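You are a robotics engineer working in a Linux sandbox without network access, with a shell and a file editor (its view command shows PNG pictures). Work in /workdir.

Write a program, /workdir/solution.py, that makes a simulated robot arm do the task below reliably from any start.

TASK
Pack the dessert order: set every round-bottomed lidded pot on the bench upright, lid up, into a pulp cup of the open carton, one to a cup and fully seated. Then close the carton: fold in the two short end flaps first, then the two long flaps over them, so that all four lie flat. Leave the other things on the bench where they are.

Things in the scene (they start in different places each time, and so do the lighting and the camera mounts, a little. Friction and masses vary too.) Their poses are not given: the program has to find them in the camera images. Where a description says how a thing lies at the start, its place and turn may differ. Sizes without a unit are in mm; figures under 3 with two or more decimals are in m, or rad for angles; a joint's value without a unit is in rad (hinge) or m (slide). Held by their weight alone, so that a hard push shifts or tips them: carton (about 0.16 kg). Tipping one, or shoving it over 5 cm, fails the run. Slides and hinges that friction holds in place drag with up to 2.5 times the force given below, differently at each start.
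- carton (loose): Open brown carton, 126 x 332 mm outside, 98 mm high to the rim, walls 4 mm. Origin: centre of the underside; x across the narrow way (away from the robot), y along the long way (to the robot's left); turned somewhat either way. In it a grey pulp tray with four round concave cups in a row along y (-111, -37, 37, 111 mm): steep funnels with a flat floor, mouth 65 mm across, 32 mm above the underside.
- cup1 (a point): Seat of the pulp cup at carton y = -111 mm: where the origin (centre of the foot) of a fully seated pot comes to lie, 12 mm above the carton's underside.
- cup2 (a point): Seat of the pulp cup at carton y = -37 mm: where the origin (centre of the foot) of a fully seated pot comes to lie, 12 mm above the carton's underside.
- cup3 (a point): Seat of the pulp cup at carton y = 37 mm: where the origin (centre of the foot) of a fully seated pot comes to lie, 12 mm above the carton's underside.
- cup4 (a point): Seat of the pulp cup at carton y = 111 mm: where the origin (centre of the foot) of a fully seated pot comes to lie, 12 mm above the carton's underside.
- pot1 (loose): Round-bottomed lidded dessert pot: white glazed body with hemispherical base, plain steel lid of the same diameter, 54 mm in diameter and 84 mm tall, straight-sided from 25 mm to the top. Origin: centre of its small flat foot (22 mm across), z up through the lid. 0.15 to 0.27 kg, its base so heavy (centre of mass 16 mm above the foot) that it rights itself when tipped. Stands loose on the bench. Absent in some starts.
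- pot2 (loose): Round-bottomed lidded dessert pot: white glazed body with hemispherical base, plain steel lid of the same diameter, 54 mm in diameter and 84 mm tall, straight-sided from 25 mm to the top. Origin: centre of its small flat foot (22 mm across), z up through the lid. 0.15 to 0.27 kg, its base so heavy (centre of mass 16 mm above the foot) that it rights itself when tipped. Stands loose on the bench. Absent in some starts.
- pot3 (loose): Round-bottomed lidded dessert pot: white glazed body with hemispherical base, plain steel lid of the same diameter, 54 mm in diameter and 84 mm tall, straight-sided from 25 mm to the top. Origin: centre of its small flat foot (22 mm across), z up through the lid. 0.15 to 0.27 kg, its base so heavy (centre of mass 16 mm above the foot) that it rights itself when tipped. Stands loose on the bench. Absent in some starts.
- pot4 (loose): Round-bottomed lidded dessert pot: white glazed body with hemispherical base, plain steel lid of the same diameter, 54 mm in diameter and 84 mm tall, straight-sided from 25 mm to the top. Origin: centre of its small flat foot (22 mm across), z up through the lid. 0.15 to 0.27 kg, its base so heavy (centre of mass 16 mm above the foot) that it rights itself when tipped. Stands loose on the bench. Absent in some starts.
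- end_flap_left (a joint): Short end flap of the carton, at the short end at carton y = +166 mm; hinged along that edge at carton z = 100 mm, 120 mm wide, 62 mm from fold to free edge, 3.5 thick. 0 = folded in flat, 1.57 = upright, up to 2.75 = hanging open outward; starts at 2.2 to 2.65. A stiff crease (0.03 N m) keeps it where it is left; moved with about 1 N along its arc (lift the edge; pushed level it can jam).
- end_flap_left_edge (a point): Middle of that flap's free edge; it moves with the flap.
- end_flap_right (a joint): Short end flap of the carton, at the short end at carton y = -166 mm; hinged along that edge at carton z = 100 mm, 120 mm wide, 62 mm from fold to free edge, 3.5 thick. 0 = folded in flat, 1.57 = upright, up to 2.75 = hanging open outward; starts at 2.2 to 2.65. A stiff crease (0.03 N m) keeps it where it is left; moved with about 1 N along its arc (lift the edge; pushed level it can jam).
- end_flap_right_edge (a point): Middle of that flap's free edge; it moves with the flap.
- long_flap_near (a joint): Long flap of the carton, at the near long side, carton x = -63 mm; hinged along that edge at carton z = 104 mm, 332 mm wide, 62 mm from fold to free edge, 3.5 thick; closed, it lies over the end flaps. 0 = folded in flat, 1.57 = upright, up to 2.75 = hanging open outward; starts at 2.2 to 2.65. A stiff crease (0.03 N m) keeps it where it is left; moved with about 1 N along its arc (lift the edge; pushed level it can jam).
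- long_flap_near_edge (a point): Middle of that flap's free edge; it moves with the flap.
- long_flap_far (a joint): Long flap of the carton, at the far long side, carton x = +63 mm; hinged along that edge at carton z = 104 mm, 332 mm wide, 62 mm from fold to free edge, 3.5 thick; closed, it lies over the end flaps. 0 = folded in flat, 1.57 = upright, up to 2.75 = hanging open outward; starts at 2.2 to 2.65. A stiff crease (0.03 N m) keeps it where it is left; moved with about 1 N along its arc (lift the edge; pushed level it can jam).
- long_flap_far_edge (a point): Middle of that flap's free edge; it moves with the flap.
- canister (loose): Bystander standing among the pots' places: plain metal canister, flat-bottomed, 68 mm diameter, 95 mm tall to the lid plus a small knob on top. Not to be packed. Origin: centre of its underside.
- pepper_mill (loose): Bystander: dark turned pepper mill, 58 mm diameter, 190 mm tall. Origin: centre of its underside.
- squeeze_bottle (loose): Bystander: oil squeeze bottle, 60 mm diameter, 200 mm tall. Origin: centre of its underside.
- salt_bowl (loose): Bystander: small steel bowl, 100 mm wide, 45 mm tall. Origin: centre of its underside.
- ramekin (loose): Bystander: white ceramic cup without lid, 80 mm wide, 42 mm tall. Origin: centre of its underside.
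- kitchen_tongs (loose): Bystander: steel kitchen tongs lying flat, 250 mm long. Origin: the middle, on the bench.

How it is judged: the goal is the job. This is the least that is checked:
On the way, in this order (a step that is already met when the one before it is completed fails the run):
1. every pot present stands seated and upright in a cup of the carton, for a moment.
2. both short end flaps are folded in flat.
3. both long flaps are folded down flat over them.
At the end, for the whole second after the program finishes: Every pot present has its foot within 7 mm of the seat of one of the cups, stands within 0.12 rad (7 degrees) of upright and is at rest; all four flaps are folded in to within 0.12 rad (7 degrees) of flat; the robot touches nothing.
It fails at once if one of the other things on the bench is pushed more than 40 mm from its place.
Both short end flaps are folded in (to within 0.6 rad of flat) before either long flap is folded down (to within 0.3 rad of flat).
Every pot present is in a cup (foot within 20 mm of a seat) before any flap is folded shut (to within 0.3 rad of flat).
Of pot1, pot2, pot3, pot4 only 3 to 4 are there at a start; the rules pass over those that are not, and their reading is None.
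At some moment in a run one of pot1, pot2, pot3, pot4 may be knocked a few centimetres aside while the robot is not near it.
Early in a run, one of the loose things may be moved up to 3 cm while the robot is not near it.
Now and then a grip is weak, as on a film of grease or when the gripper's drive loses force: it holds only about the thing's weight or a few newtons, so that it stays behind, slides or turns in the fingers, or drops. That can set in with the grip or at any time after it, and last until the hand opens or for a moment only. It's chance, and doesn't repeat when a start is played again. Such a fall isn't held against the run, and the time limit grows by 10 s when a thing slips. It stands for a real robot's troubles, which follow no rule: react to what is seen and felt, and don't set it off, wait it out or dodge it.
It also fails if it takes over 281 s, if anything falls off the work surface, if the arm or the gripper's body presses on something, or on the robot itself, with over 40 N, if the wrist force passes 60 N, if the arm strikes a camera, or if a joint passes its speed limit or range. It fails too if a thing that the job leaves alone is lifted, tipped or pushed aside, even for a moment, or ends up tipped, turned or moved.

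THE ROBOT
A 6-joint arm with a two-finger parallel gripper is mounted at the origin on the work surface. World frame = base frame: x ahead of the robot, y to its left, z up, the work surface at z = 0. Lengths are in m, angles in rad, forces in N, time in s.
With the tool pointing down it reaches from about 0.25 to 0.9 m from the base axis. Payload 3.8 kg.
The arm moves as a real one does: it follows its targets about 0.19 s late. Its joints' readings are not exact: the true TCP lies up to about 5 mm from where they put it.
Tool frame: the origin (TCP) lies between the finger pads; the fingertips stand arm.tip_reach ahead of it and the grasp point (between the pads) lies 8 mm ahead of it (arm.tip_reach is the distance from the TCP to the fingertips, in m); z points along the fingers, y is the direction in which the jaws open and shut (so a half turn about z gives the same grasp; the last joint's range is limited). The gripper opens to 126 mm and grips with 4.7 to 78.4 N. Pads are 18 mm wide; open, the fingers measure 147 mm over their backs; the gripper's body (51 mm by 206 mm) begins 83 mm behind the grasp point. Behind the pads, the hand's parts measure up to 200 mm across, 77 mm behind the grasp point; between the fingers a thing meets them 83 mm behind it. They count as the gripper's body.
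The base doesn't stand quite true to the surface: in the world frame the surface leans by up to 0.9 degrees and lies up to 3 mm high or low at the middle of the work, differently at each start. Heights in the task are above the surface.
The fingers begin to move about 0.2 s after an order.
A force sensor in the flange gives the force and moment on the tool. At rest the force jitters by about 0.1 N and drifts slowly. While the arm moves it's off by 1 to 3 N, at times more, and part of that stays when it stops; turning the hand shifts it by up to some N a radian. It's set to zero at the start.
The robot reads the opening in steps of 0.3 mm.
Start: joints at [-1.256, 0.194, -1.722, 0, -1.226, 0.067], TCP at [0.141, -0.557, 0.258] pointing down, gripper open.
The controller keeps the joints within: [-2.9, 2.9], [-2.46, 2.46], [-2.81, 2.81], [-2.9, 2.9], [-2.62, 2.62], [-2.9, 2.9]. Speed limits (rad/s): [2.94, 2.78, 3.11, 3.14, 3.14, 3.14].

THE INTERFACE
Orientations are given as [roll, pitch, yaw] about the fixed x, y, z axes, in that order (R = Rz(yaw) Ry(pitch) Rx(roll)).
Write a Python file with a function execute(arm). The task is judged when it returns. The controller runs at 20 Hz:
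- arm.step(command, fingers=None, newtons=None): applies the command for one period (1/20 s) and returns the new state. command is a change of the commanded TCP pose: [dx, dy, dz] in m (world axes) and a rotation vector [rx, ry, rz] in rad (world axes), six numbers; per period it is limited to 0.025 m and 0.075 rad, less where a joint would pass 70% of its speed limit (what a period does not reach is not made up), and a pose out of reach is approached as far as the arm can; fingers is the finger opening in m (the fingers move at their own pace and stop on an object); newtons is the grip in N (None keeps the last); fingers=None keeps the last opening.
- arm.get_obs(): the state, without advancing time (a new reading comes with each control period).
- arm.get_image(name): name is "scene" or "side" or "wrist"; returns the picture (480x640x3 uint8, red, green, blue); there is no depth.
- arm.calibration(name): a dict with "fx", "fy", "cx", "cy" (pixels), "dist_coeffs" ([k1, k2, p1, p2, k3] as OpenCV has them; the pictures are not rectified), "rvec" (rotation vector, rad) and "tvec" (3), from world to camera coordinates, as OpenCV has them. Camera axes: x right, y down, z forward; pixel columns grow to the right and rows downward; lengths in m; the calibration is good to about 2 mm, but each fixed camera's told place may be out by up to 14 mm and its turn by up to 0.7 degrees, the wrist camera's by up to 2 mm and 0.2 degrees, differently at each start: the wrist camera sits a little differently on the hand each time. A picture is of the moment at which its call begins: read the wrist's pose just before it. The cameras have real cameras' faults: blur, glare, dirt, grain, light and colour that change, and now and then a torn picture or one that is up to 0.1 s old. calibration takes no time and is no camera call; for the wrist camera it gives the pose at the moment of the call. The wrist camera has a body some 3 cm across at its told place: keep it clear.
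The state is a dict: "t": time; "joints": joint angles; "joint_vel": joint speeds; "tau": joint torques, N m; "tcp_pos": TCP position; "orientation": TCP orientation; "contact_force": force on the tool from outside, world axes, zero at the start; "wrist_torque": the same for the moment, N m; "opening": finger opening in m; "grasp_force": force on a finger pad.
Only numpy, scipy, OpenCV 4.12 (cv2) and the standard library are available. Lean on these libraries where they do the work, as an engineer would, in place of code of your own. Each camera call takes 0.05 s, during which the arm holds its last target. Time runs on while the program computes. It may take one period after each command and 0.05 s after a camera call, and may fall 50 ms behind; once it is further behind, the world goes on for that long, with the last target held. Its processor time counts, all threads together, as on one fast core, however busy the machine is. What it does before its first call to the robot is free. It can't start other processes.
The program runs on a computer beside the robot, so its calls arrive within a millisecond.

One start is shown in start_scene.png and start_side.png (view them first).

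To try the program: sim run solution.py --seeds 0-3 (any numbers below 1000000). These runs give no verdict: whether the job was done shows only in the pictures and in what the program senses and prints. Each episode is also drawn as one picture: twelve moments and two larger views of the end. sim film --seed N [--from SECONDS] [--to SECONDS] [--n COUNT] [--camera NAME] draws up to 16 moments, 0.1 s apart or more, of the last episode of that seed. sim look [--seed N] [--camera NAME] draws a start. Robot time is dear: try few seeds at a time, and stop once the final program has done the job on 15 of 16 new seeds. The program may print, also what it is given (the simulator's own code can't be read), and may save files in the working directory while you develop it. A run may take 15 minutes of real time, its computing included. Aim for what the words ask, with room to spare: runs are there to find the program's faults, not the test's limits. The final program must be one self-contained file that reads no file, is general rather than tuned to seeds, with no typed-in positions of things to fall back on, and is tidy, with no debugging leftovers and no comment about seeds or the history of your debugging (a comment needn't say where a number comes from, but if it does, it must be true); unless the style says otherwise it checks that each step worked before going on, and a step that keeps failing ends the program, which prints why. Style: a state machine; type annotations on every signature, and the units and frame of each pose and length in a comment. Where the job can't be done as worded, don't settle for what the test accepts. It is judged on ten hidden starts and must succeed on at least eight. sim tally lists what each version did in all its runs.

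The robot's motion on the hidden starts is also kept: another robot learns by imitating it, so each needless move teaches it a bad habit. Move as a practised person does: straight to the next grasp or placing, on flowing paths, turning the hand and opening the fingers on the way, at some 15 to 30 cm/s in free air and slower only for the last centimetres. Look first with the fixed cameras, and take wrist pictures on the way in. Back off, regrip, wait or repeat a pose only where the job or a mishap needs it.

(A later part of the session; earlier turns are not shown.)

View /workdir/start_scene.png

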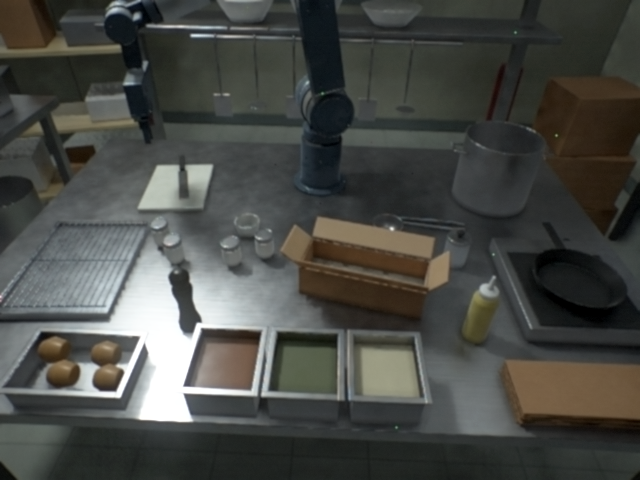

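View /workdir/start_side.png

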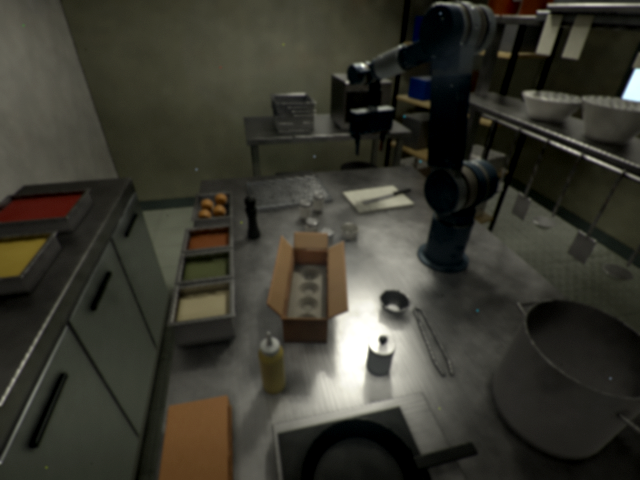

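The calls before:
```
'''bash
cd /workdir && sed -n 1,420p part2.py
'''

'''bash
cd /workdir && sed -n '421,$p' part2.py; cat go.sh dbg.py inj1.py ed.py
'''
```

```text


# ---------------------------------------------------------------- what is where

HINT_BLIND = 0.3                         # the hint of a place that a fixed camera cannot judge
HINT_WORTH_A_LOOK = 0.27
SEARCH_REACH = 0.74                      # m from the base axis
LID_NEW, LID_AGAIN, LID_MAYBE = 1.5, -0.5, -3.5      # log odds to accept a new lid, a known one, a doubt
MOST_LEAN = 0.0055                       # m of a lid from its cup's axis, about 0.09 rad of tilt


def nearest_cup(point: Array) -> int:
    """The cup nearest a point (m, carton frame)."""
    return int(np.abs(point[1] - np.array(CUP_Y)).argmin())


@dataclass(eq=False)
class Top:
    """A lid followed through the wrist pictures; m, world frame unless said otherwise."""
    sightings: deque[Sighting] = field(default_factory=lambda: deque(maxlen=9))
    by_carton: deque[Array] = field(default_factory=lambda: deque(maxlen=5))  # sightings, carton frame
    misses: int = 0                      # pictures in a row that should have shown it and did not
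    centre: Array = field(default_factory=lambda: np.zeros(3))
    scatter: float = 1.0                 # of the latest sightings; large while the thing moves

    def add(self, sighting: Sighting, carton: Carton | None) -> None:
        """Take in a sighting, with the carton's pose at that moment if it is known."""
        self.sightings.append(sighting)
        self.misses = 0
        z = float(np.median([s.centre[2] for s in self.sightings]))
        latest = np.array([s.at_height(z) for s in self.sightings][-3:])
        self.centre = np.median(latest, axis=0)
        if len(self.sightings) > 2:                                  # one of them may be from an old picture
            places = [s.at_height(z) for s in self.sightings][-4:]
            self.scatter = sorted(gap(place, self.centre) for place in places)[2]
        if carton and sighting.shown > 0.85:
            upright = carton.from_world(sighting.at_height(carton.state[2] + SEAT_HEIGHT + POT_HEIGHT))
            cup = nearest_cup(upright)
            sunk = carton.leaning_lid(cup, upright[:2] - (0.0, CUP_Y[cup]))[0][2]    # a leaning lid lies lower
            self.by_carton.append(carton.from_world(sighting.at_height(sunk)))

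    @property
    def confirmed(self) -> bool:
        return len(self.sightings) >= 2

    @property
    def cup(self) -> int:
        """The nearest cup."""
        return nearest_cup(np.median(self.by_carton, axis=0))

    @property
    def lean(self) -> Array:
        """Offset (x, y; m, carton frame) from the nearest cup's axis."""
        return np.median(self.by_carton, axis=0)[:2] - (0.0, CUP_Y[self.cup])

    @property
    def leans(self) -> bool:
        """Whether all sightings but one at most put the lid too far off its cup's axis."""
        offsets = np.linalg.norm(np.array(self.by_carton)[:, :2] - (0.0, CUP_Y[self.cup]), axis=1)
        return bool(np.sum(offsets < MOST_LEAN) <= 1 and np.linalg.norm(self.lean) > MOST_LEAN)


def follow(tops: list[Top], sightings: list[Sighting], view: View, carton: Carton | None) -> None:
    """Match a picture's sightings to the known tops; forget those that are no longer there."""
    for top in tops:
        top.misses += bool(view.sees(lift(top.centre[:2] + RAYS[::4] * 0.025, top.centre[2])).mean() > 0.9)
    for sighting in sorted(sightings, key=lambda s: -s.odds):
        near = [top for top in tops if gap(sighting.at_height(top.centre[2]), top.centre) < 0.045]
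        if not near:
            near = [Top()]
            tops.append(near[0])
        top = min(near, key=lambda t: gap(t.centre, sighting.centre))
        if not top.sightings or top.sightings[-1].time < sighting.time:
            top.add(sighting, carton)
    tops[:] = [top for top in tops if top.misses < (5 if top.confirmed else 3)]


def column(xy: Array, radius: float, bottom: float, top: float) -> Array:
    """Points (m, world) whose hull is an upright cylinder."""
    return np.concatenate([lift(xy[:2] + RAYS[::4] * radius, z) for z in (bottom, top)])


class Bench:
    """Everything the cameras have shown; m, world frame."""

    def __init__(self, carton: Carton) -> None:
        self.carton = Carton(np.r_[carton.state[:4], np.clip(carton.angles, FLAP_OPEN - 0.1, FLAP_OPEN + 0.1)])
        self.poses: deque[Array] = deque(maxlen=5)                   # latest wrist fits of x, y, z, yaw
        self.fitted_at = -np.inf                                     # s, of the latest of them
        self.fixed_at = -np.inf                                      # s, when three of them last agreed
        self.angles: list[deque[float]] = [deque(maxlen=5) for _ in FLAPS]
        self.standing = [0] * len(FLAPS)                             # pictures in a row with brown beyond a hinge
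        self.pots: list[Top] = []
        self.suspect_cup: int | None = None                          # to be searched for a leaning pot
        self.canisters: list[Top] = []
        self.tall: list[deque[Array]] = []                           # places seen of the mill and the bottle
        self.grid = np.stack(np.mgrid[0:REACH[1]:150j, -SEARCH_REACH:SEARCH_REACH:250j], axis=-1)
        self.hint = np.zeros(self.grid.shape[:2])                    # how much a place looks like a pot
        self.looks = np.zeros(self.grid.shape[:2])                   # how well the wrist camera has shown it

    def survey(self, views: list[View]) -> None:
        """Take the tall things' places, and hints of pots, from the fixed cameras."""
        slack = np.ones((7, 7), np.uint8)                            # the cameras disagree by a few cm
        for kind in range(len(self.tall), 2):
            maps = [tall_likeness(v, self.grid, *tall_tones(v)[kind]) * reachable(self.grid) for v in views]
            both = sum(cv2.dilate(m, slack) + 0.1 * m for m in maps)
            self.tall.append(deque([self.grid[np.unravel_index(both.argmax(), both.shape)]], maxlen=7))
        scores, useful = [], []
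        for view in views:
            for hull in [*self.carton.corners(), *self.tall_hulls()]:
                view.hide(hull)
            view.clear[cv2.blur(view.shade, (15, 15)) > np.log(262)] = 0     # washed out
            scores.append(cv2.dilate(pot_likeness(view, self.grid), slack))
            useful.append(view.sees(np.stack([lift(self.grid, z) for z in (0.02, 0.07)], axis=-2)).all(axis=-1))
        blind = np.where(self.in_carton(lift(self.grid, 0.0), 0.11), 0.2, HINT_BLIND)
        self.hint = cv2.blur(np.where(useful, scores, np.maximum(scores, blind)).mean(axis=0), (3, 3))
        self.looks[:] = 0

    def tall_places(self) -> list[Array]:
        return [np.median(places, axis=0) for places in self.tall]

    def tall_hulls(self) -> list[Array]:
        return [column(xy, 0.025, 0.0, 0.185) for xy in self.tall_places()]

    def update(self, view: View) -> None:
        """Take in a wrist picture."""
        carton = self.update_carton(view)
        self.watch_flaps(view)
        for hull in self.carton.corners()[:4]:
            view.hide(hull)
        for places, xy, tone in zip(self.tall, self.tall_places(), tall_tones(view)):
            if view.sees(lift(xy[None], 0.03))[0]:
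                grid = bench_grid(xy, 0.05, 0.005)
                score = tall_likeness(view, grid, *tone)
                if score.max() > 0.3:
                    places.append(grid[np.unravel_index(score.argmax(), score.shape)])
        for hull in self.tall_hulls():
            view.hide(hull)
        rings, canisters = find_tops(view)
        canisters = [top for top in canisters
                     if all(gap(top.centre, ring.centre) > 0.055 for ring in rings if ring.odds > LID_NEW + 2)]
        follow(self.canisters, canisters, view, None)
        if self.suspect_cup is not None:
            rings += self.find_leaning_lid(view, self.suspect_cup)
        doubts = [ring for ring in rings if ring.odds > LID_MAYBE]   # such places must not count as empty
        for pot in self.pots:
            if any(gap(ring.at_height(pot.centre[2]), pot.centre) < 0.012 for ring in doubts):
                pot.misses = 0
        follow(self.pots, [ring for ring in rings if self.is_lid(ring)], view, carton)
        for ring in doubts:
            view.hide(lift(ring.centre[:2] + RAYS[::8] * 0.026, ring.centre[2]))
        rims = lift(self.grid[::2, ::2, None] + RAYS[::11] * 0.02, POT_HEIGHT)
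        sharpness = np.interp(np.linalg.norm(rims[:, :, 0] - view.eye, axis=-1), (0.35, 0.5), (0.5, 0.1))
        self.looks += ((view.sees(rims).sum(axis=-1) >= 5) * sharpness).repeat(2, axis=0).repeat(2, axis=1)

    def is_lid(self, ring: Sighting) -> bool:
        """Whether to take a ring for a pot's lid; one is taken more readily where a pot is known."""
        place = ring.at_height(POT_HEIGHT)
        if any(gap(place, top.centre) < 0.04 for top in self.canisters if top.confirmed):
            return False
        known = any(gap(ring.at_height(pot.centre[2]), pot.centre) < 0.008 for pot in self.pots)
        return ring.odds > LID_AGAIN if known else ring.odds > LID_NEW and ring.shown > 0.7

    def find_leaning_lid(self, view: View, cup: int) -> list[Sighting]:
        """The best ring, if any, of all the ways in which a pot could lean in a cup."""
        leans = [lean for lean in bench_grid(np.zeros(2), 0.04, 0.008).reshape(-1, 2) if np.hypot(*lean) < 0.045]
        poses = (self.carton.leaning_lid(cup, lean) for lean in leans)
        rings = filter(None, (trace_lid(view, centre, 0.004, plane) for centre, plane in poses))
        return sorted(rings, key=lambda ring: -ring.odds)[:1]

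    @property
    def carton_known(self) -> bool:
        """Whether the wrist camera has fixed the carton since it was last shaken."""
        return self.fixed_at > -np.inf

    def shake(self) -> None:
        """Distrust the carton's pose and how its pots stand, after something may have shifted them."""
        self.fixed_at = -np.inf
        for record in (self.poses, *self.angles, *(pot.by_carton for pot in self.pots)):
            record.clear()

    def update_carton(self, view: View) -> Carton | None:
        """Refine the carton from a wrist picture; returns its pose as that picture has it, if known."""
        doubt = np.array([0.02, 0.02, 0.003 if self.carton_known else 0.006, 0.05,
                          *(0.05 if len(seen) > 2 else 0.15 for seen in self.angles)])
        fit = fit_carton(view, self.carton, doubt, 0.05)
        if fit and fit.support < 0.9:                                # a poor start may need a second go
            fit = fit_carton(view, fit.carton, doubt, 0.0)
        if fit is None or fit.support < 0.75 or fit.spread[:2].max() > 0.003:
            return self.carton if self.carton_known else None
        if self.poses and view.time > self.fitted_at + 1.5:          # it may have been moved meanwhile
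            self.poses = deque([self.carton.state[:4].copy()], self.poses.maxlen)
        self.fitted_at = view.time
        self.poses.append(fit.carton.state[:4])
        # A picture that is older than it seems gives a pose far from the others.
        groups = [[other for other in self.poses if gap(pose, other) < 0.005] for pose in reversed(self.poses)]
        group = max(groups, key=len)
        if len(group) >= 2 or not self.carton_known:
            self.carton.state[:4] = np.median(group, axis=0)
        if len(group) >= 3:
            self.fixed_at = view.time
        for i, seen in enumerate(self.angles):
            if fit.spread[4 + i] < 0.7 * doubt[4 + i] and self.carton.angles[i] > 0:
                seen.append(fit.carton.angles[i])
                self.carton.angles[i] = np.median(seen)
        return fit.carton

    def watch_flaps(self, view: View) -> None:
        """Count the pictures in which brown still shows where a flap hangs when it is open."""
        wide_open = Carton(np.r_[self.carton.state[:4], [FLAP_OPEN] * len(FLAPS)])
        for i, flap in enumerate(FLAPS):
            points = wide_open.on_flap(i, np.array([[0.035], [0.045]]), np.linspace(-0.8, 0.8, 9) * flap.half_width)
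            pixels = view.project(points)[view.sees(points)]
            rays = self.carton.from_world(view.on_level(pixels, self.carton.state[2]))
            pixels = pixels[rays[:, :2] @ flap.outward > flap.offset + 0.01]     # no wall behind them
            if len(pixels) > 5:
                brown = np.mean(sample(view.warmth, pixels) > 0.35) > 0.7
                self.standing[i] = self.standing[i] + 1 if brown else 0

    def seated_lid(self, cup: int) -> Array:
        """Where the lid of a pot seated in a cup lies; m, world."""
        return self.carton.to_world((0.0, CUP_Y[cup], SEAT_HEIGHT + POT_HEIGHT))

    def in_carton(self, points: Array, margin: float = 0.0) -> Array:
        """Whether world points (... x 3, m) lie over the box, widened by `margin` m."""
        return (np.abs(self.carton.from_world(points)[..., :2]) < CARTON_HALF + margin).all(axis=-1)

    def loose_pots(self) -> list[Top]:
        return [pot for pot in self.pots if not self.in_carton(pot.centre)]

    def boxed_pots(self) -> list[Top]:
        """The pots in the carton that were seen often enough to judge how they stand."""
        return [pot for pot in self.pots if self.in_carton(pot.centre) and len(pot.by_carton) >= 4]

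    def leaning_pots(self) -> list[Top]:
        """The pots that lean in their cups and are not under a folded flap."""
        shut = self.carton.angles == 0
        covered = (shut[[0, 2, 3]].any(), shut[2:].any(), shut[2:].any(), shut[1:].any())
        return [pot for pot in self.boxed_pots() if pot.leans and not covered[pot.cup]]

    def near(self, place: Array, radius: float) -> Array:
        """Mask of the grid's places within `radius` m of `place` (m, world)."""
        return np.linalg.norm(self.grid - place[:2], axis=-1) < radius

    def best_hint(self, least: float, start: Array) -> Array | None:
        """A place (m, world) that may hold a pot and is not yet looked at, favouring those near `start`."""
        waiting = (self.looks < 1) & (self.hint > least) & reachable(self.grid) & self.near(np.zeros(2), SEARCH_REACH)
        waiting &= ~self.in_carton(lift(self.grid, 0.0), FLAP_LENGTH)
        for xy in self.tall_places() + [top.centre for top in self.pots + self.canisters]:
            waiting &= ~self.near(xy, 0.07)
        waiting = cv2.morphologyEx(waiting.astype(np.uint8), cv2.MORPH_OPEN, np.ones((4, 4), np.uint8)) > 0
        worth = self.hint - 0.25 * np.linalg.norm(self.grid - start[:2], axis=-1)
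        return self.grid[waiting][worth[waiting].argmax()] if waiting.any() else None

    def obstacles(self, but: Top | None = None, flaps: bool = True) -> Array:
        """Upright cylinders (n x 4: x, y, radius, top; m, world) that the hand must miss."""
        rows = [(*pot.centre[:2], POT_RADIUS, pot.centre[2]) for pot in self.pots if pot is not but]
        for top in [top for top in self.canisters if top.confirmed]:
            rows += [(*top.centre[:2], CANISTER_RADIUS, CANISTER_HEIGHT),
                     (*top.centre[:2], KNOB_RADIUS, KNOB_HEIGHT + KNOB_RADIUS)]
        rows += [(*xy, TALL_RADIUS + (0.02 if len(places) < 3 else 0.0), TALL_HEIGHT)
                 for xy, places in zip(self.tall_places(), self.tall)]
        for i, flap in enumerate(FLAPS if flaps else ()):
            along = np.linspace(-flap.half_width, flap.half_width, round(flap.half_width / 0.007))
            points = self.carton.on_flap(i, np.linspace(0, FLAP_LENGTH, 4)[:, None], along).reshape(-1, 3)
            rows += [(x, y, 0.003, z + 0.002) for x, y, z in points]
        return np.array(rows)


# ---------------------------------------------------------------- clearances

def clearance(obstacles: Array, tcp: Array, yaws: Array, opening: float) -> Array:
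    """Least distance (m) from the hand to the obstacles for each yaw; `tcp` in m, world."""
    offset = obstacles[:, :2] - tcp[:2]
    c, s = np.cos(yaws)[:, None], np.sin(yaws)[:, None]
    x, y = np.abs(c * offset[:, 0] + s * offset[:, 1]), np.abs(s * offset[:, 0] - c * offset[:, 1])
    inner = opening / 2
    parts = ((PAD_HALF_WIDTH, inner, inner + FINGER_THICKNESS, -TIP_AHEAD),  # half x, least y, most y, underside
             (0.012, inner, inner + 0.02, 0.025), (0.012, inner, inner + 0.035, 0.05),
             (BODY_HALF[0], 0.0, BODY_HALF[1], BODY_BEHIND))
    gaps = [np.maximum(np.hypot(np.maximum(x - half, 0), np.maximum(np.maximum(least - y, y - most), 0))
                       - obstacles[:, 2], tcp[2] + underside - obstacles[:, 3])
            for half, least, most, underside in parts]
    return np.min(gaps, axis=(0, 2))


def best_yaw(obstacles: Array, stops: list[Array], opening: float, liked: list[float]) -> tuple[float, float]:
    """The yaw (rad) that keeps the hand clear at all `stops` (TCP; m, world) with least turning.

    `liked` holds the yaws it comes from and goes to. Returns the yaw and its clearance (m).
    """
    bearings = [np.arctan2(stop[1], stop[0]) for stop in stops]
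    yaws = np.arange(max(bearings) - WRIST_RANGE, min(bearings) + WRIST_RANGE, 0.05)
    room = np.min([clearance(obstacles, stop, yaws, opening) for stop in stops], axis=0)
    cost = sum((yaws - yaw) ** 2 for yaw in liked) + (np.maximum(0.02 - room, 0) / 0.004) ** 2
    return float(yaws[cost.argmin()]), float(room[cost.argmin()])


def within_wrist_range(yaw: float, place: Array) -> float:
    """The yaw (rad) nearest `yaw` that the last joint allows over `place` (m, world)."""
    bearing = np.arctan2(place[1], place[0])
    return float(np.clip(yaw, bearing - WRIST_RANGE, bearing + WRIST_RANGE))


def passing_height(obstacles: Array, start: Array, end: Array, width: float) -> float:
    """The highest top (m) within `width` m of the level line from `start` to `end` (world)."""
    line, offset = end[:2] - start[:2], obstacles[:, :2] - start[:2]
    share = np.clip(offset @ line / (line @ line + 1e-9), 0, 1)
    near = np.linalg.norm(offset - share[:, None] * line, axis=1) < width + obstacles[:, 2]
    return float(obstacles[near, 3].max(initial=0.0))


# ---------------------------------------------------------------- the hand

PERIOD = 0.05                            # s
PICTURE_EVERY = 3                        # commands
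GRIP = 18.0                              # N; a pot slides in the fingers before it overloads the wrist
BUMP = 15.0                              # N on the wrist that no free move causes
CREEP = 0.011                            # m/s toward a contact
WRIST_RANGE = 2.7                        # rad of yaw either way from the arm's bearing
SPEED, CLIMB, TURN_RATE = 0.28, 0.22, 0.95           # m/s level, m/s upright, rad/s
ACCELERATION, TURN_ACCELERATION = 0.7, 3.0           # m/s2, rad/s2


def closing_speed(distance: float, most: float, braking: float) -> float:
    """The speed, signed like `distance`, from which a move eases to rest at its end."""
    ease = braking * 0.1
    return float(np.sign(distance) * min(most, np.sqrt(2 * braking * abs(distance) + ease ** 2) - ease))


class Bump(Exception):
    """The hand has met something it was not meant to."""


class Hand:
    """Moves the downward tool smoothly and takes wrist pictures as it goes; world frame."""

    def __init__(self, arm: Any, on_picture: Callable[[View], None]) -> None:
        self.arm, self.on_picture = arm, on_picture
        self.obs = arm.get_obs()
        self.target = self.tcp.copy()                                # commanded TCP, m
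        self.yaw = float(self.obs["orientation"][2])                 # commanded, rad
        self.velocity, self.turn_rate = np.zeros(3), 0.0             # m/s, rad/s
        self.opening = float(self.obs["opening"])                    # commanded, m
        self.ticks = 0
        self.watching = True                                         # whether it takes pictures
        self.pressing = False                                        # whether force is to be expected

    @property
    def tcp(self) -> Array:
        """Measured TCP; m, world."""
        return np.asarray(self.obs["tcp_pos"])

    @property
    def axes(self) -> Array:
        """Measured tool axes as columns, in the world frame."""
        return Rotation.from_euler("xyz", self.obs["orientation"]).as_matrix()

    @property
    def time(self) -> float:
        return float(self.obs["t"])

    def look(self, camera: str) -> View:
        self.obs = self.arm.get_obs()
        calibration = self.arm.calibration(camera)
        view = View(self.arm.get_image(camera), calibration, self.time)
        if camera == "wrist":
            view.clear[BODY_ROW:] = 0
        return view

    def drive(self, velocity: Array, turn_rate: float = 0.0) -> None:
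        """One command, changing speed gently toward `velocity` (m/s, world) and `turn_rate` (rad/s)."""
        self.ticks += 1
        phase = self.ticks % PICTURE_EVERY
        # A picture holds the target for a period, which the commands either side of it make up.
        dt = PERIOD * (1.5 if self.watching and phase < 2 else 1.0)
        change = velocity - self.velocity
        self.velocity += change * min(1.0, 1.2 * ACCELERATION * dt / (np.linalg.norm(change) + 1e-9))
        self.turn_rate += np.clip(turn_rate - self.turn_rate, -TURN_ACCELERATION * dt, TURN_ACCELERATION * dt)
        move = self.velocity * dt
        move *= min(1.0, 0.0245 / (np.linalg.norm(move) + 1e-9))
        self.target += move
        self.yaw += self.turn_rate * dt
        self.obs = self.arm.step([*move, 0.0, 0.0, self.turn_rate * dt], fingers=self.opening, newtons=GRIP)
        force = np.linalg.norm(self.obs["contact_force"])
        if force > BUMP and not self.pressing:
            self.halt()
            raise Bump
        self.pressing &= bool(force > BUMP / 2)
        if self.watching and phase == 0:
            self.on_picture(self.look("wrist"))

    def halt(self) -> None:
        """Stop where the tool is now, not where its target had got to."""
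        back = self.tcp - self.target
        back *= min(1.0, 0.0245 / (np.linalg.norm(back) + 1e-9))
        self.velocity, self.turn_rate = np.zeros(3), 0.0
        self.watching = self.pressing = True
        self.target += back
        self.obs = self.arm.step([*back, 0.0, 0.0, 0.0], fingers=self.opening)

    def steer(self, goal: Array, yaw: float, level: float = SPEED, upright: float = CLIMB) -> None:
        """One command toward a TCP (m, world) and yaw (rad), within the speeds given (m/s)."""
        way, distance = goal - self.target, gap(goal, self.target)
        speed = closing_speed(distance, level, 0.7 * ACCELERATION)
        self.drive(lift(way[:2] * speed / (distance + 1e-9), closing_speed(way[2], upright, 0.7 * ACCELERATION)),
                   closing_speed(yaw - self.yaw, TURN_RATE * min(1.0, 4 * level / SPEED), 0.7 * TURN_ACCELERATION))

    def fly(self, goal: Array, yaw: float, obstacles: Array, hang: float, width: float) -> float:
        """One command on an arch that ends straight down at `goal` (TCP; m, world); returns the m left.

        What is moved hangs `hang` m below the TCP and spreads `width` m around it.
        """
        distance, twist = gap(goal, self.target), abs(yaw - self.yaw)
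        astray = distance + 0.1 * twist
        safe = passing_height(obstacles, self.target, goal, width) + hang + 0.022
        safe = max(safe, goal[2])
        height = goal[2] + (safe - goal[2]) * np.clip(astray / 0.006 - 0.5, 0, 1) + min(0.04, 0.5 * astray)
        headway = 1.0 if astray < 0.012 else np.clip((self.target[2] - safe + 0.04) / 0.04, 0, 1)
        gentle = 0.05 + 1.6 * (self.target[2] - goal[2]) if height < self.target[2] else CLIMB
```

```text
        self.steer(lift(goal[:2], height), yaw, SPEED * headway, min(gentle, CLIMB))
        return astray + abs(goal[2] - self.target[2])

    def trace(self, path: Array, speed: float) -> None:
        """Follow TCP points (n x 3; m, world) at up to `speed` m/s, easing in and out."""
        self.watching = False
        path = np.r_[[self.target], path[1:]]
        marks = np.r_[0, np.cumsum(np.linalg.norm(np.diff(path, axis=0), axis=1))]
        done = 0.0
        while done < marks[-1]:
            done += PERIOD * min(speed, 0.03 + 3 * done, 0.02 + 4 * (marks[-1] - done))
            point = np.array([np.interp(done, marks, coordinate) for coordinate in path.T])
            self.velocity = (point - self.target) / PERIOD
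            self.drive(self.velocity)
        self.watching = True

    def rise(self, height: float) -> None:
        """Go straight up by `height` m, without slowing down at the end."""
        top = self.target[2] + height
        while self.target[2] < top:
            self.drive(np.array([0.0, 0.0, CLIMB]))

    def set_fingers(self, opening: float, done: Callable[[], bool]) -> None:
        """Order an opening (m) and keep still until `done`, for a second at most."""
        self.opening = opening
        deadline = self.time + 1.0
        while not done() and self.time < deadline:
            self.drive(np.zeros(3))

    def touch_down(self, lowest: float, newtons: float) -> bool:
        """Creep down until something pushes back with `newtons`, but not below `lowest` (m, world)."""
        self.watching = False
        readings: list[float] = []
        touched = False
        while not touched and self.tcp[2] > lowest:
            self.pressing = True
            self.drive(np.array([0.0, 0.0, -CREEP]))
            readings.append(self.obs["contact_force"][2])
            touched = readings[-1] - np.median(readings[:8]) > newtons or readings[-1] > BUMP
        self.halt()
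        return touched


# ---------------------------------------------------------------- the job

OPEN = 0.076                             # m of opening to pass a pot
NARROW = 0.070                           # m of opening to pass a pot inside the carton
SHUT = 0.051                             # m; barely under a pot's width, so as not to shut over a dropped one
LID_ABOVE_TCP = 0.003                    # m, in a good grasp
LOOK_HEIGHT = 0.26                       # m, of the TCP while it looks for pots
TIME_LIMIT = 270.0                       # s


class State(Enum):
    CHOOSE = auto()
    SEARCH = auto()
    APPROACH = auto()
    GRASP = auto()
    CARRY = auto()
    SEAT = auto()
    RECOVER = auto()
    INSPECT = auto()
    STRAIGHTEN = auto()
    FOLD = auto()
    LEAVE = auto()
    DONE = auto()


class GiveUp(Exception):
    """The job cannot be finished; the message says why."""


class Packer:
    """The state machine: each state's method acts, checks the outcome and names the next state."""

    def __init__(self, arm: Any) -> None:
        self.hand = Hand(arm, self.see)
        views = [self.hand.look("scene"), self.hand.look("side")]
        fit = max(filter(None, map(find_carton, views)), key=lambda f: f.support, default=None)
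        if fit is None:
            raise GiveUp("no carton in the fixed cameras' pictures")
        self.bench = Bench(fit.carton)
        self.bench.survey(views)
        self.hand.target = np.array(arm.get_obs()["tcp_pos"])        # the arm has settled by now
        self.pot: Top | None = None                                  # the pot being dealt with
        self.cup = 0                                                 # the cup being dealt with
        self.filled: set[int] = set()                                # cups that hold a pot
        self.pots_due = FEWEST_POTS                                  # how many there are at least
        self.holding = False
        self.held: deque[Array] = deque(maxlen=3)                    # the held lid; m, tool frame
        self.folded: list[int] = []
        self.failures: dict[str, int] = {}

    def run(self) -> None:
        state = State.CHOOSE
        while state is not State.DONE:
            if self.hand.time > TIME_LIMIT:
                raise GiveUp("out of time")
            try:
                state = getattr(self, state.name.lower())()
            except Bump:
                self.failed("the hand bumped into something")
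                self.hand.rise(0.015)
                state = State.CARRY if self.holding else State.CHOOSE

    def failed(self, what: str, allowed: int = 4) -> None:
        """Note a step that did not work; give up when it keeps failing."""
        self.failures[what] = self.failures.get(what, 0) + 1
        print(f"{self.hand.time:.1f} s: {what}")
        if self.failures[what] > allowed:
            raise GiveUp(f"{what}, {self.failures[what]} times")

    def see(self, view: View) -> None:
        """Take in a wrist picture: first the pot in the hand, then the bench behind it."""
        tcp, axes = self.hand.tcp, self.hand.axes
        if self.holding:
            rings = [trace_lid(view, tcp + axes @ (0, 0, slide - LID_ABOVE_TCP)) for slide in (0.0, 0.008, 0.016)]
            ring = max(filter(None, rings), key=lambda r: r.score, default=None)
            if ring and ring.score > 0.7:
                self.held.append((ring.at_height(min(ring.centre[2], tcp[2] + LID_ABOVE_TCP)) - tcp) @ axes)
            lid = tcp + axes @ self.held_lid()
            view.hide(column(lid, POT_RADIUS + 0.004, lid[2] - POT_HEIGHT, lid[2]))
        view.hide_fingers(tcp, axes, self.hand.obs["opening"])
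        self.bench.update(view)

    def held_lid(self) -> Array:
        """The centre of the held pot's lid; m, tool frame."""
        return np.median(self.held, axis=0) if self.held else np.array([0.0, 0.0, -LID_ABOVE_TCP])

    def unseen(self, pot: Top) -> bool:
        """Whether the last few pictures have not shown the pot."""
        return self.hand.time - pot.sightings[-1].time > 0.7

    def hang(self) -> float:
        """How far (m) the fingertips, or the held pot's foot, lie below the TCP."""
        return POT_HEIGHT + self.held_lid()[2] if self.holding else TIP_AHEAD

    def dropped(self) -> bool:
        """Whether the pads have lost the pot."""
        return bool(self.hand.obs["grasp_force"] < 0.3 or self.hand.obs["opening"] < 2 * POT_RADIUS - 0.002)

    def across_yaw(self) -> float:
        """The yaw (rad) nearest the present one with the jaws across the carton."""
        across = self.bench.carton.yaw + np.pi / 2
        return self.hand.yaw + wrap(2 * (across - self.hand.yaw)) / 2

    def grasp_plan(self, pot: Top) -> tuple[Array, float, float]:
        """TCP (m, world), yaw (rad) and clearance (m) of the best grasp of a pot."""
        tcp = pot.centre - (0, 0, LID_ABOVE_TCP)
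        return tcp, *best_yaw(self.bench.obstacles(but=pot), [tcp], OPEN, [self.hand.yaw, self.across_yaw()])

    def effort(self, pot: Top) -> float:
        """What fetching a pot next would cost, as m of travel; high while it is hemmed in."""
        _, yaw, room = self.grasp_plan(pot)
        return (gap(pot.centre, self.hand.target) + 0.1 * abs(yaw - self.hand.yaw)
                + 20 * max(0.012 - room, 0) + 0.3 * (not pot.confirmed))

    def next_place_to_look(self) -> Array | None:
        """Where (m, world) a further pot may stand; any unseen place while too few are found."""
        least = HINT_WORTH_A_LOOK if len(self.filled) >= self.pots_due else -np.inf
        return self.bench.best_hint(least, self.hand.target)

    def pots_need_work(self) -> bool:
        """Whether a pot is known to be out of place while that can still be put right."""
        loose = len(self.filled) < MOST_POTS and any(pot.confirmed for pot in self.bench.loose_pots())
        return (loose and not self.folded) or bool(self.bench.leaning_pots())

    def choose(self) -> State:
        """Decide what the job needs next."""
        bench = self.bench
        for index in [i for i in self.folded if bench.standing[i] >= 3]:
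            self.failed(f"the {FLAPS[index].name} is still open", 2)
            self.unfold(index)
        seen = {pot.cup for pot in bench.boxed_pots()}
        self.filled |= seen
        if bench.leaning_pots():
            self.pot = bench.leaning_pots()[0]
            return State.STRAIGHTEN
        if not self.folded:
            if len(self.filled) < MOST_POTS:
                if bench.loose_pots():
                    self.pot = min(bench.loose_pots(), key=self.effort)
                    return State.APPROACH
                if self.next_place_to_look() is not None:
                    return State.SEARCH
                if len(self.filled) < self.pots_due:
                    raise GiveUp(f"found only {len(self.filled)} of at least {self.pots_due} pots")
            if self.filled - seen:
                self.cup = min(self.filled - seen)
                return State.INSPECT
        return State.FOLD if len(self.folded) < len(FLAPS) else State.LEAVE

    def look_at(self, place: Array, height: float, done: Callable[[], bool], patience: float) -> bool:
        """Fly the TCP to `height` m over `place` (m, world) until `done`; wait there `patience` s at most."""
        hand, deadline = self.hand, np.inf
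        yaw = within_wrist_range(hand.yaw, place)
        while not done() and hand.time < deadline:
            if hand.fly(lift(place[:2], height), yaw, self.bench.obstacles(), self.hang(), 0.06) < 0.01:
                deadline = min(deadline, hand.time + patience)
        return done()

    def search(self) -> State:
        """Head for a hinted place until the wrist camera has shown it, or any pot."""
        bench, place = self.bench, self.next_place_to_look()
        around = bench.near(place, 0.015)
        if not self.look_at(place, LOOK_HEIGHT, lambda: bool(bench.loose_pots() or bench.looks[around].min() >= 1), 0.4):
            bench.looks[bench.near(place, 0.06)] += 1                # hidden even from above
        return State.CHOOSE

    def approach(self) -> State:
        """Bring the open fingers down around the pot, steering by the latest pictures."""
        hand, bench, pot = self.hand, self.bench, self.pot
        hand.opening = OPEN
        goal, yaw, room = self.grasp_plan(pot)
        committed, hovered = False, 0.0                              # fingers about to pass the lid; s waited
        while committed or (pot in bench.pots and hovered < (1.0 if self.unseen(pot) else 10.0)):
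            if not committed:
                goal = pot.centre - (0, 0, LID_ABOVE_TCP)
                needed = 0.02 if gap(goal, hand.target) > 0.03 else 0.01
                if clearance(bench.obstacles(but=pot), goal, np.array([yaw]), OPEN)[0] < min(room, needed) - 0.004:
                    goal, yaw, room = self.grasp_plan(pot)
            sure = committed or (pot.scatter < 0.003 and not self.unseen(pot))
            committed = sure and gap(goal, hand.target) < 0.004 and hand.target[2] < goal[2] + 0.04
            stop = goal if sure else goal + (0, 0, 0.055)
            left = hand.fly(stop, yaw, bench.obstacles(), TIP_AHEAD, OPEN / 2 + 0.015)
            if sure and left < 0.002:
                return State.GRASP
            hovered += PERIOD * (left < 0.03 and not sure)
        if pot.confirmed:
            self.failed("the pot is not where it was seen")
            bench.looks[bench.near(pot.centre, 0.1)] = 0
            bench.hint[bench.near(pot.centre, 0.1)] = HINT_BLIND
        if pot in bench.pots:
            bench.pots.remove(pot)
        return State.CHOOSE

    def grasp(self) -> State:
        """Close on the pot, and check by the width that it is between the fingers."""
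        hand = self.hand
        hand.set_fingers(SHUT, lambda: hand.obs["grasp_force"] > 0.5 * GRIP)
        if self.pot in self.bench.pots:
            self.bench.pots.remove(self.pot)
        if self.dropped():
            self.failed("the fingers closed on no pot")
            hand.set_fingers(OPEN, lambda: hand.obs["opening"] > OPEN - 0.01)
            return State.RECOVER
        self.holding = True
        self.held.clear()
        self.cup = self.cup_for(hand.target)
        return State.CARRY

    def cup_for(self, place: Array) -> int:
        """A free cup for the pot from `place` (m, world), leaving nearer ones for the pots beside it.

        That way no pot is carried over a packed one.
        """
        bench = self.bench
        free = sorted(set(range(len(CUP_Y))) - self.filled, key=lambda cup: gap(bench.seated_lid(cup), place))
        side = bench.carton.from_world(place)[1]
        beside = sum(bench.carton.from_world(pot.centre)[1] * side > 0 for pot in bench.loose_pots())
        return free[min(beside, len(free) - 1)]

    def way_up(self) -> Array:
        """The nearest TCP (m, world) from which the held pot can rise without catching a flap."""
        obstacles, tcp = self.bench.obstacles(), self.hand.target
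        shifts = bench_grid(np.zeros(2), 0.032, 0.004).reshape(-1, 2)
        room = np.linalg.norm((tcp[:2] + shifts)[:, None] - obstacles[:, :2], axis=-1) - obstacles[:, 2]
        cost = np.linalg.norm(shifts, axis=1) + 5 * np.maximum(POT_RADIUS + 0.004 - room.min(axis=1), 0)
        return tcp + lift(shifts[cost.argmin()], 0.018)

    def carry(self) -> State:
        """Take the pot to just above its seat, steering by the carton in the wrist pictures."""
        hand, bench = self.hand, self.bench
        free = self.way_up()
        while gap(free, hand.target) > 0.003:
            hand.steer(free, hand.yaw, 0.1, 0.1)
        across = self.across_yaw()
        yaw = within_wrist_range(float(np.clip(hand.yaw, across - 0.3, across + 0.3)), bench.seated_lid(self.cup))
        start = hand.time
        while not self.dropped():
            goal = bench.seated_lid(self.cup) - turn(yaw) @ (self.held_lid() * (1, -1, -1)) + (0, 0, 0.006)
            if bench.fixed_at < start and gap(goal, hand.target) < 0.005:
                self.fix_carton(start)
            elif hand.fly(goal, yaw, bench.obstacles(), self.hang(), POT_RADIUS + 0.025) < 0.002:
                return State.SEAT
        hand.opening = OPEN
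        if hand.velocity[2] < 0:
            hand.halt()
        self.failed("the pot slipped out of the fingers", 6)
        return State.RECOVER

    def seat(self) -> State:
        """Lower the pot until the cup carries it, let go and rise."""
        hand = self.hand
        if not hand.touch_down(hand.target[2] - 0.016, 3.0):
            self.failed("the pot was not felt to reach its seat")
        hand.set_fingers(OPEN, lambda: hand.obs["opening"] > 2 * POT_RADIUS + 0.004)
        self.holding = False
        self.filled.add(self.cup)
        hand.rise(0.04)
        return State.CHOOSE

    def recover(self) -> State:
        """Look where a pot was lost until it shows again; failing that, ask the fixed cameras."""
        hand, bench = self.hand, self.bench
        self.holding, hand.opening = False, OPEN
        place, others = hand.tcp.copy(), [pot for pot in bench.pots if pot.confirmed]
        self.pots_due = min(MOST_POTS, max(self.pots_due, len(self.filled) + 1
                                           + sum(pot.confirmed for pot in bench.loose_pots())))

        def found() -> bool:
            return any(pot not in others and len(pot.sightings) >= 4 and pot.scatter < 0.003 for pot in bench.pots)

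        by_carton = bench.in_carton(place, FLAP_LENGTH + 0.05) and place[2] > POT_HEIGHT + 0.02
        if by_carton:
            bench.shake()
            self.fix_carton(hand.time)
        if self.look_at(place, min(place[2] + 0.06, LOOK_HEIGHT + 0.04), found, 1.2):
            boxed = [pot for pot in bench.pots if pot not in others and bench.in_carton(pot.centre)]
            self.filled |= {nearest_cup(bench.carton.from_world(pot.centre)) for pot in boxed}
            return State.CHOOSE
        if by_carton:
            free = set(range(len(CUP_Y))) - self.filled
            for cup in sorted(free, key=lambda cup: gap(bench.seated_lid(cup), place)):
                if self.look_into(cup, lambda: any(pot.cup == cup for pot in bench.boxed_pots())) or found():
                    return State.CHOOSE
        bench.survey([hand.look("scene"), hand.look("side")])
        bench.hint[bench.near(place, 0.2)] += 0.15
        return State.CHOOSE

    def fix_carton(self, since: float) -> None:
        """Look down on the carton's ends until its pose is fixed by pictures taken after `since` s."""
        bench = self.bench
        side = np.sign(bench.carton.from_world(self.hand.target)[1])
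        for y in (0.12 * side, -0.12 * side):
            if self.look_at(bench.carton.to_world((0.0, y, 0.0)), LOOK_HEIGHT, lambda: bench.fixed_at > since, 0.8):
                return
        self.failed("the carton cannot be made out", 1)
        bench.shake()

    def look_into(self, cup: int, done: Callable[[], bool]) -> bool:
        """Hover over a cup until `done`; if that takes long, allow for a pot that leans far over."""
        place = self.bench.seated_lid(cup)
        if not self.look_at(place, 0.2, done, 0.4):
            self.bench.suspect_cup = cup
            self.look_at(place, 0.2, done, 1.8)
            self.bench.suspect_cup = None
        return done()

    def inspect(self) -> State:
        """Look into a cup whose pot has not been seen standing in it."""
        if not self.look_into(self.cup, lambda: any(pot.cup == self.cup for pot in self.bench.boxed_pots())):
            self.failed("a pot is missing from its cup", 2)
            self.pots_due = max(self.pots_due, len(self.filled))
            self.filled.remove(self.cup)
        return State.CHOOSE

    def straighten(self) -> State:
        """Right a leaning pot: straddle its lid and lift its low side over with one finger."""
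        hand, bench, pot = self.hand, self.bench, self.pot
        self.cup = pot.cup
        self.look_at(bench.seated_lid(self.cup), 0.2, lambda: False, 0.0)
        pot.by_carton.clear()                                        # judge it afresh, from rest
        if not self.look_into(self.cup, lambda: len(pot.by_carton) > 4) or not pot.leans:
            return State.CHOOSE
        self.failed("a pot leans in its cup", 6)
        axis = bench.seated_lid(self.cup) - (0, 0, LID_ABOVE_TCP + 0.003)
        lean = turn(bench.carton.yaw) @ lift(pot.lean, 0.0)
        obstacles, plans = bench.obstacles(but=pot), []
        for yaw in {within_wrist_range(hand.yaw + twist, axis) for twist in np.arange(-1.6, 1.6, 0.1)}:
            left = turn(yaw)[:, 0] * (turn(yaw)[:, 0] @ lean)        # the lean that such a push leaves
            room = min(clearance(obstacles, axis + at, np.array([yaw]), NARROW)[0] for at in (lean, left))
            cost = np.linalg.norm(left) + 5 * max(0.003 - room, 0) + 0.001 * abs(yaw - hand.yaw)
            plans.append((cost, yaw, left - lean))
        _, yaw, push = min(plans, key=lambda plan: plan[0])
        hand.opening = NARROW
        over = axis + lean + (0, 0, 0.032)
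        while hand.fly(over, yaw, bench.obstacles(), TIP_AHEAD, NARROW / 2 + 0.015) > 0.002:
            pass
        hand.trace(np.array([over, axis + lean]), 0.025)
        length = np.linalg.norm(push)
        play = push / length * (NARROW / 2 - POT_RADIUS)
        upright = axis + lean + play + push + (0, 0, min(0.9 * length, 0.018))   # pushed level, it would jam
        hand.trace(np.array([axis + lean, axis + lean + 0.7 * play, upright]), 0.04)
        hand.trace(np.array([upright, upright - 0.6 * play]), 0.04)
        bench.pots = [other for other in bench.pots if gap(other.centre, axis + lean) > 0.035]
        bench.shake()
        hand.rise(0.03)
        self.fix_carton(hand.time)
        return State.INSPECT

    def fold_path(self, index: int, along: float, yaw: float) -> Array:
        """TCP points (m, world) that lift a flap by its edge, turn it over and lay it almost flat."""
        carton, flap = self.bench.carton, FLAPS[index]
        push = turn(carton.yaw - yaw)[:2, :2] @ flap.outward
        stand_off = np.abs(push) @ (PAD_HALF_WIDTH, FINGER_THICKNESS) + FLAP_THICKNESS / 2
        start = carton.angles[index]
        angle = np.r_[np.arange(start, np.pi / 2, -0.08), np.arange(min(start, np.pi / 2), 0.13, -0.08), 0.13]
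        rising = angle > np.pi / 2
        radius = np.interp(angle, (0.0, np.pi / 2), (0.042, FLAP_LENGTH - 0.013))
        depth = np.interp(angle, (np.pi / 2, max(start, 1.6)), (0.013, 0.021))
        out = stand_off - np.cos(angle) * np.where(rising, FLAP_LENGTH, radius)
        up = np.where(rising, FLAP_LENGTH * np.sin(angle) - depth,
                      radius * np.sin(angle) + FLAP_THICKNESS / 2 * np.cos(angle))
        out, up = np.r_[out[0] + 0.011, out], np.r_[up[0] - 0.003, up]
        return carton.by_hinge(flap, out, up + TIP_AHEAD, along)

    def fold(self) -> State:
        """Fold the nearest flap whose turn it is with the closed fingers, and feel that it lies flat."""
        hand, bench = self.hand, self.bench
        waiting = [i for i in (0, 1) if i not in self.folded] or [i for i in (2, 3) if i not in self.folded]
        index = min(waiting, key=lambda i: gap(bench.carton.on_flap(i, FLAP_LENGTH), hand.target))
        plans = []
        for along in (0.0, -0.035, 0.035):
            stops = list(self.fold_path(index, along, hand.yaw)[:12:3])
            yaw, room = best_yaw(bench.obstacles(flaps=False), stops, 0.0, [hand.yaw])
            plans.append((abs(yaw - hand.yaw) + 10 * abs(along) + 200 * max(0.015 - room, 0), along, yaw))
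        _, along, yaw = min(plans)
        while hand.fly(self.fold_path(index, along, yaw)[0], yaw, bench.obstacles(), TIP_AHEAD, 0.035) > 0.003:
            if self.pots_need_work() or any(bench.standing[i] >= 3 for i in self.folded):
                return State.CHOOSE
            if hand.tcp[2] - TIP_AHEAD > bench.carton.state[2] + RIM_HEIGHT + 0.015:     # clear of the lids
                hand.opening = 0.0
        hand.trace(self.fold_path(index, along, yaw), 0.10)
        flat = bench.carton.state[2] + FLAPS[index].height + FLAP_THICKNESS / 2 + TIP_AHEAD
        touched = hand.touch_down(flat - 0.006, 4.0)
        if touched and hand.tcp[2] < flat + 0.005:
            bench.carton.angles[index], bench.standing[index] = 0.0, 0
            self.folded.append(index)
        else:
            self.failed(f"the {FLAPS[index].name} was not felt to lie flat", 2)
            hand.rise(0.03)
        return State.CHOOSE

    def unfold(self, index: int) -> None:
        """Count a flap as open again."""
        self.folded.remove(index)
        self.bench.carton.angles[index] = np.median(self.bench.angles[index] or [FLAP_OPEN])

    def leave(self) -> State:
        """Rise clear of the carton, with a last look at its flaps."""
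        hand = self.hand
        above = hand.target + (0, 0, 0.13)
        while hand.tcp[2] < above[2] - 0.003:
            hand.steer(above, hand.yaw)
        return State.CHOOSE if max(self.bench.standing) >= 3 else State.DONE


def execute(arm: Any) -> None:
    """Do the job with `arm`; print why if it cannot be done."""
    try:
        Packer(arm).run()
    except GiveUp as reason:
        print(f"Stopped: {reason}.")
#!/bin/bash
cd /workdir; cat part1.py part2.py > solution.py; cat solution.py dbg.py ${2:-/dev/null} > dev.py
sim run dev.py --seeds $1 > last.log 2>&1
python3 - <<'P'
import re,os
s=None
for l in open('last.log'):
    m=re.match(r'seed (\d+):',l)
    if m: s=m.group(1)
    m=re.match(r'\s+key (\d+)',l)
    if m: os.replace(f'data/r_{m.group(1)}.pkl',f'data/sr{s}.pkl')
P
cat last.log

import pickle as _pk
class _Arm:
    def __init__(s,a): s.a=a; s.log=[]; s.pics=[]; s.ev=[]; s.p=None
    def get_obs(s): return s.a.get_obs()
    def calibration(s,n): s.c=s.a.calibration(n); return s.c
    def get_image(s,n):
        o=s.a.get_obs(); im=s.a.get_image(n); p=s.p
        s.pics.append(dict(name=n,obs=o,cal=s.c,img=im,tag=s.ev[-1][1] if s.ev else '',carton=p.bench.carton.state.copy() if p else None,holding=p.holding if p else False,held=p.held_lid() if p else None,pots=[(t.centre.copy(),len(t.sightings)) for t in p.bench.pots] if p else [])); return im
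    def step(s,c,**k):
        o=s.a.step(c,**k); s.log.append((o,s.p.hand.target.copy(),s.ev[-1][1] if s.ev else '')); return o
def execute(arm):
    np.set_printoptions(precision=4,suppress=True,linewidth=170)
    A=_Arm(arm); A.t=[]
    def hook(n):
        f=getattr(Packer,n)
        def g(self,*a):
            A.ev.append((self.hand.time,n)); r=f(self,*a); b=self.bench; h=self.hand
            x=''
            if n=='approach': x=f'pot {self.pot.centre} n={len(self.pot.sightings)} cartonframe {b.carton.from_world(self.pot.centre)[:2]}'
            if n=='carry': x=f'cup {self.cup} held {self.held_lid()} {len(self.held)} carton {b.carton.state}'
            if n in('seat','leave','recover','straighten','inspect'): x=' '.join(f'c{p.cup}{(p.lean*1000).round(1)}z{(p.centre[2]-b.carton.state[2])*1000:.0f}n{len(p.sightings)}' for p in b.pots if b.in_carton(p.centre) and p.by_carton)+f' C{b.carton.state[:4].round(3)}'+(f' standing {b.standing}' if n=='leave' else '')
            if n=='approach': x+=f' room {self.grasp_plan(self.pot)[2]*1000:.0f}'
            if n=='carry': x=f'cup {self.cup} held {(self.held_lid()*1000).round(1)} C {b.carton.state.round(3)}'
            if n not in('choose','grasp','fold'): print(f'{h.time:5.1f} {n:8s} {h.tcp.round(3)} {h.yaw:.2f} {x}')
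            return r
        setattr(Packer,n,g)
    for st in State:
        if st is not State.DONE: hook(st.name.lower())
    td=Hand.touch_down
    def tdw(self,lo,n,*a):
        k=len(A.log); r=td(self,lo,n,*a); A.t.append(f'{(self.tcp[2]-lo)*1000:.1f}'+('' if r else '!')); return r
    Hand.touch_down=tdw
    try:
        A.p=Packer(A); A.p.run(); print('DONE',A.p.hand.time,'touch',*A.t)
    except GiveUp as e: print('GIVEUP',e)
    finally:
        key=int(abs(A.pics[0]['cal']['tvec'][0])*1e7); print('key',key)
        for q in A.pics: q['img']=cv2.imencode('.jpg',q['img'],[1,96,cv2.IMWRITE_JPEG_SAMPLING_FACTOR,cv2.IMWRITE_JPEG_SAMPLING_FACTOR_444])[1]
        _pk.dump((A.pics,A.log,A.ev,A.p.bench.hint if A.p else None,A.p.bench.looks if A.p else None),open(f'data/r_{key}.pkl','wb'))

# harness: open the fingers in mid-carry to see how pots land
_n=[0]; _fly=Hand.fly
_when=[0.065,0.055,0.08,0.07]
def _f(self,goal,yaw,obs,hang,w):
    if hang>0.05 and _n[0]<4 and self.opening<0.06:
        d=gap(goal,self.tcp)
        if (d<_when[_n[0]]) or (d<0.01 and self.tcp[2]-goal[2]<0.07):
            print('   inject drop',self.time,self.tcp-goal); _n[0]+=1; self.opening=0.0601
    return _fly(self,goal,yaw,obs,hang,w)
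Hand.fly=_f
def sub(s,a,b):
    assert s.count(a)==1,(s.count(a),a); return s.replace(a,b)
def between(s,a,b,new):
    assert s.count(a)==1,(s.count(a),a)
    i=s.index(a); j=s.index(b,i); return s[:i]+new+s[j:]
```

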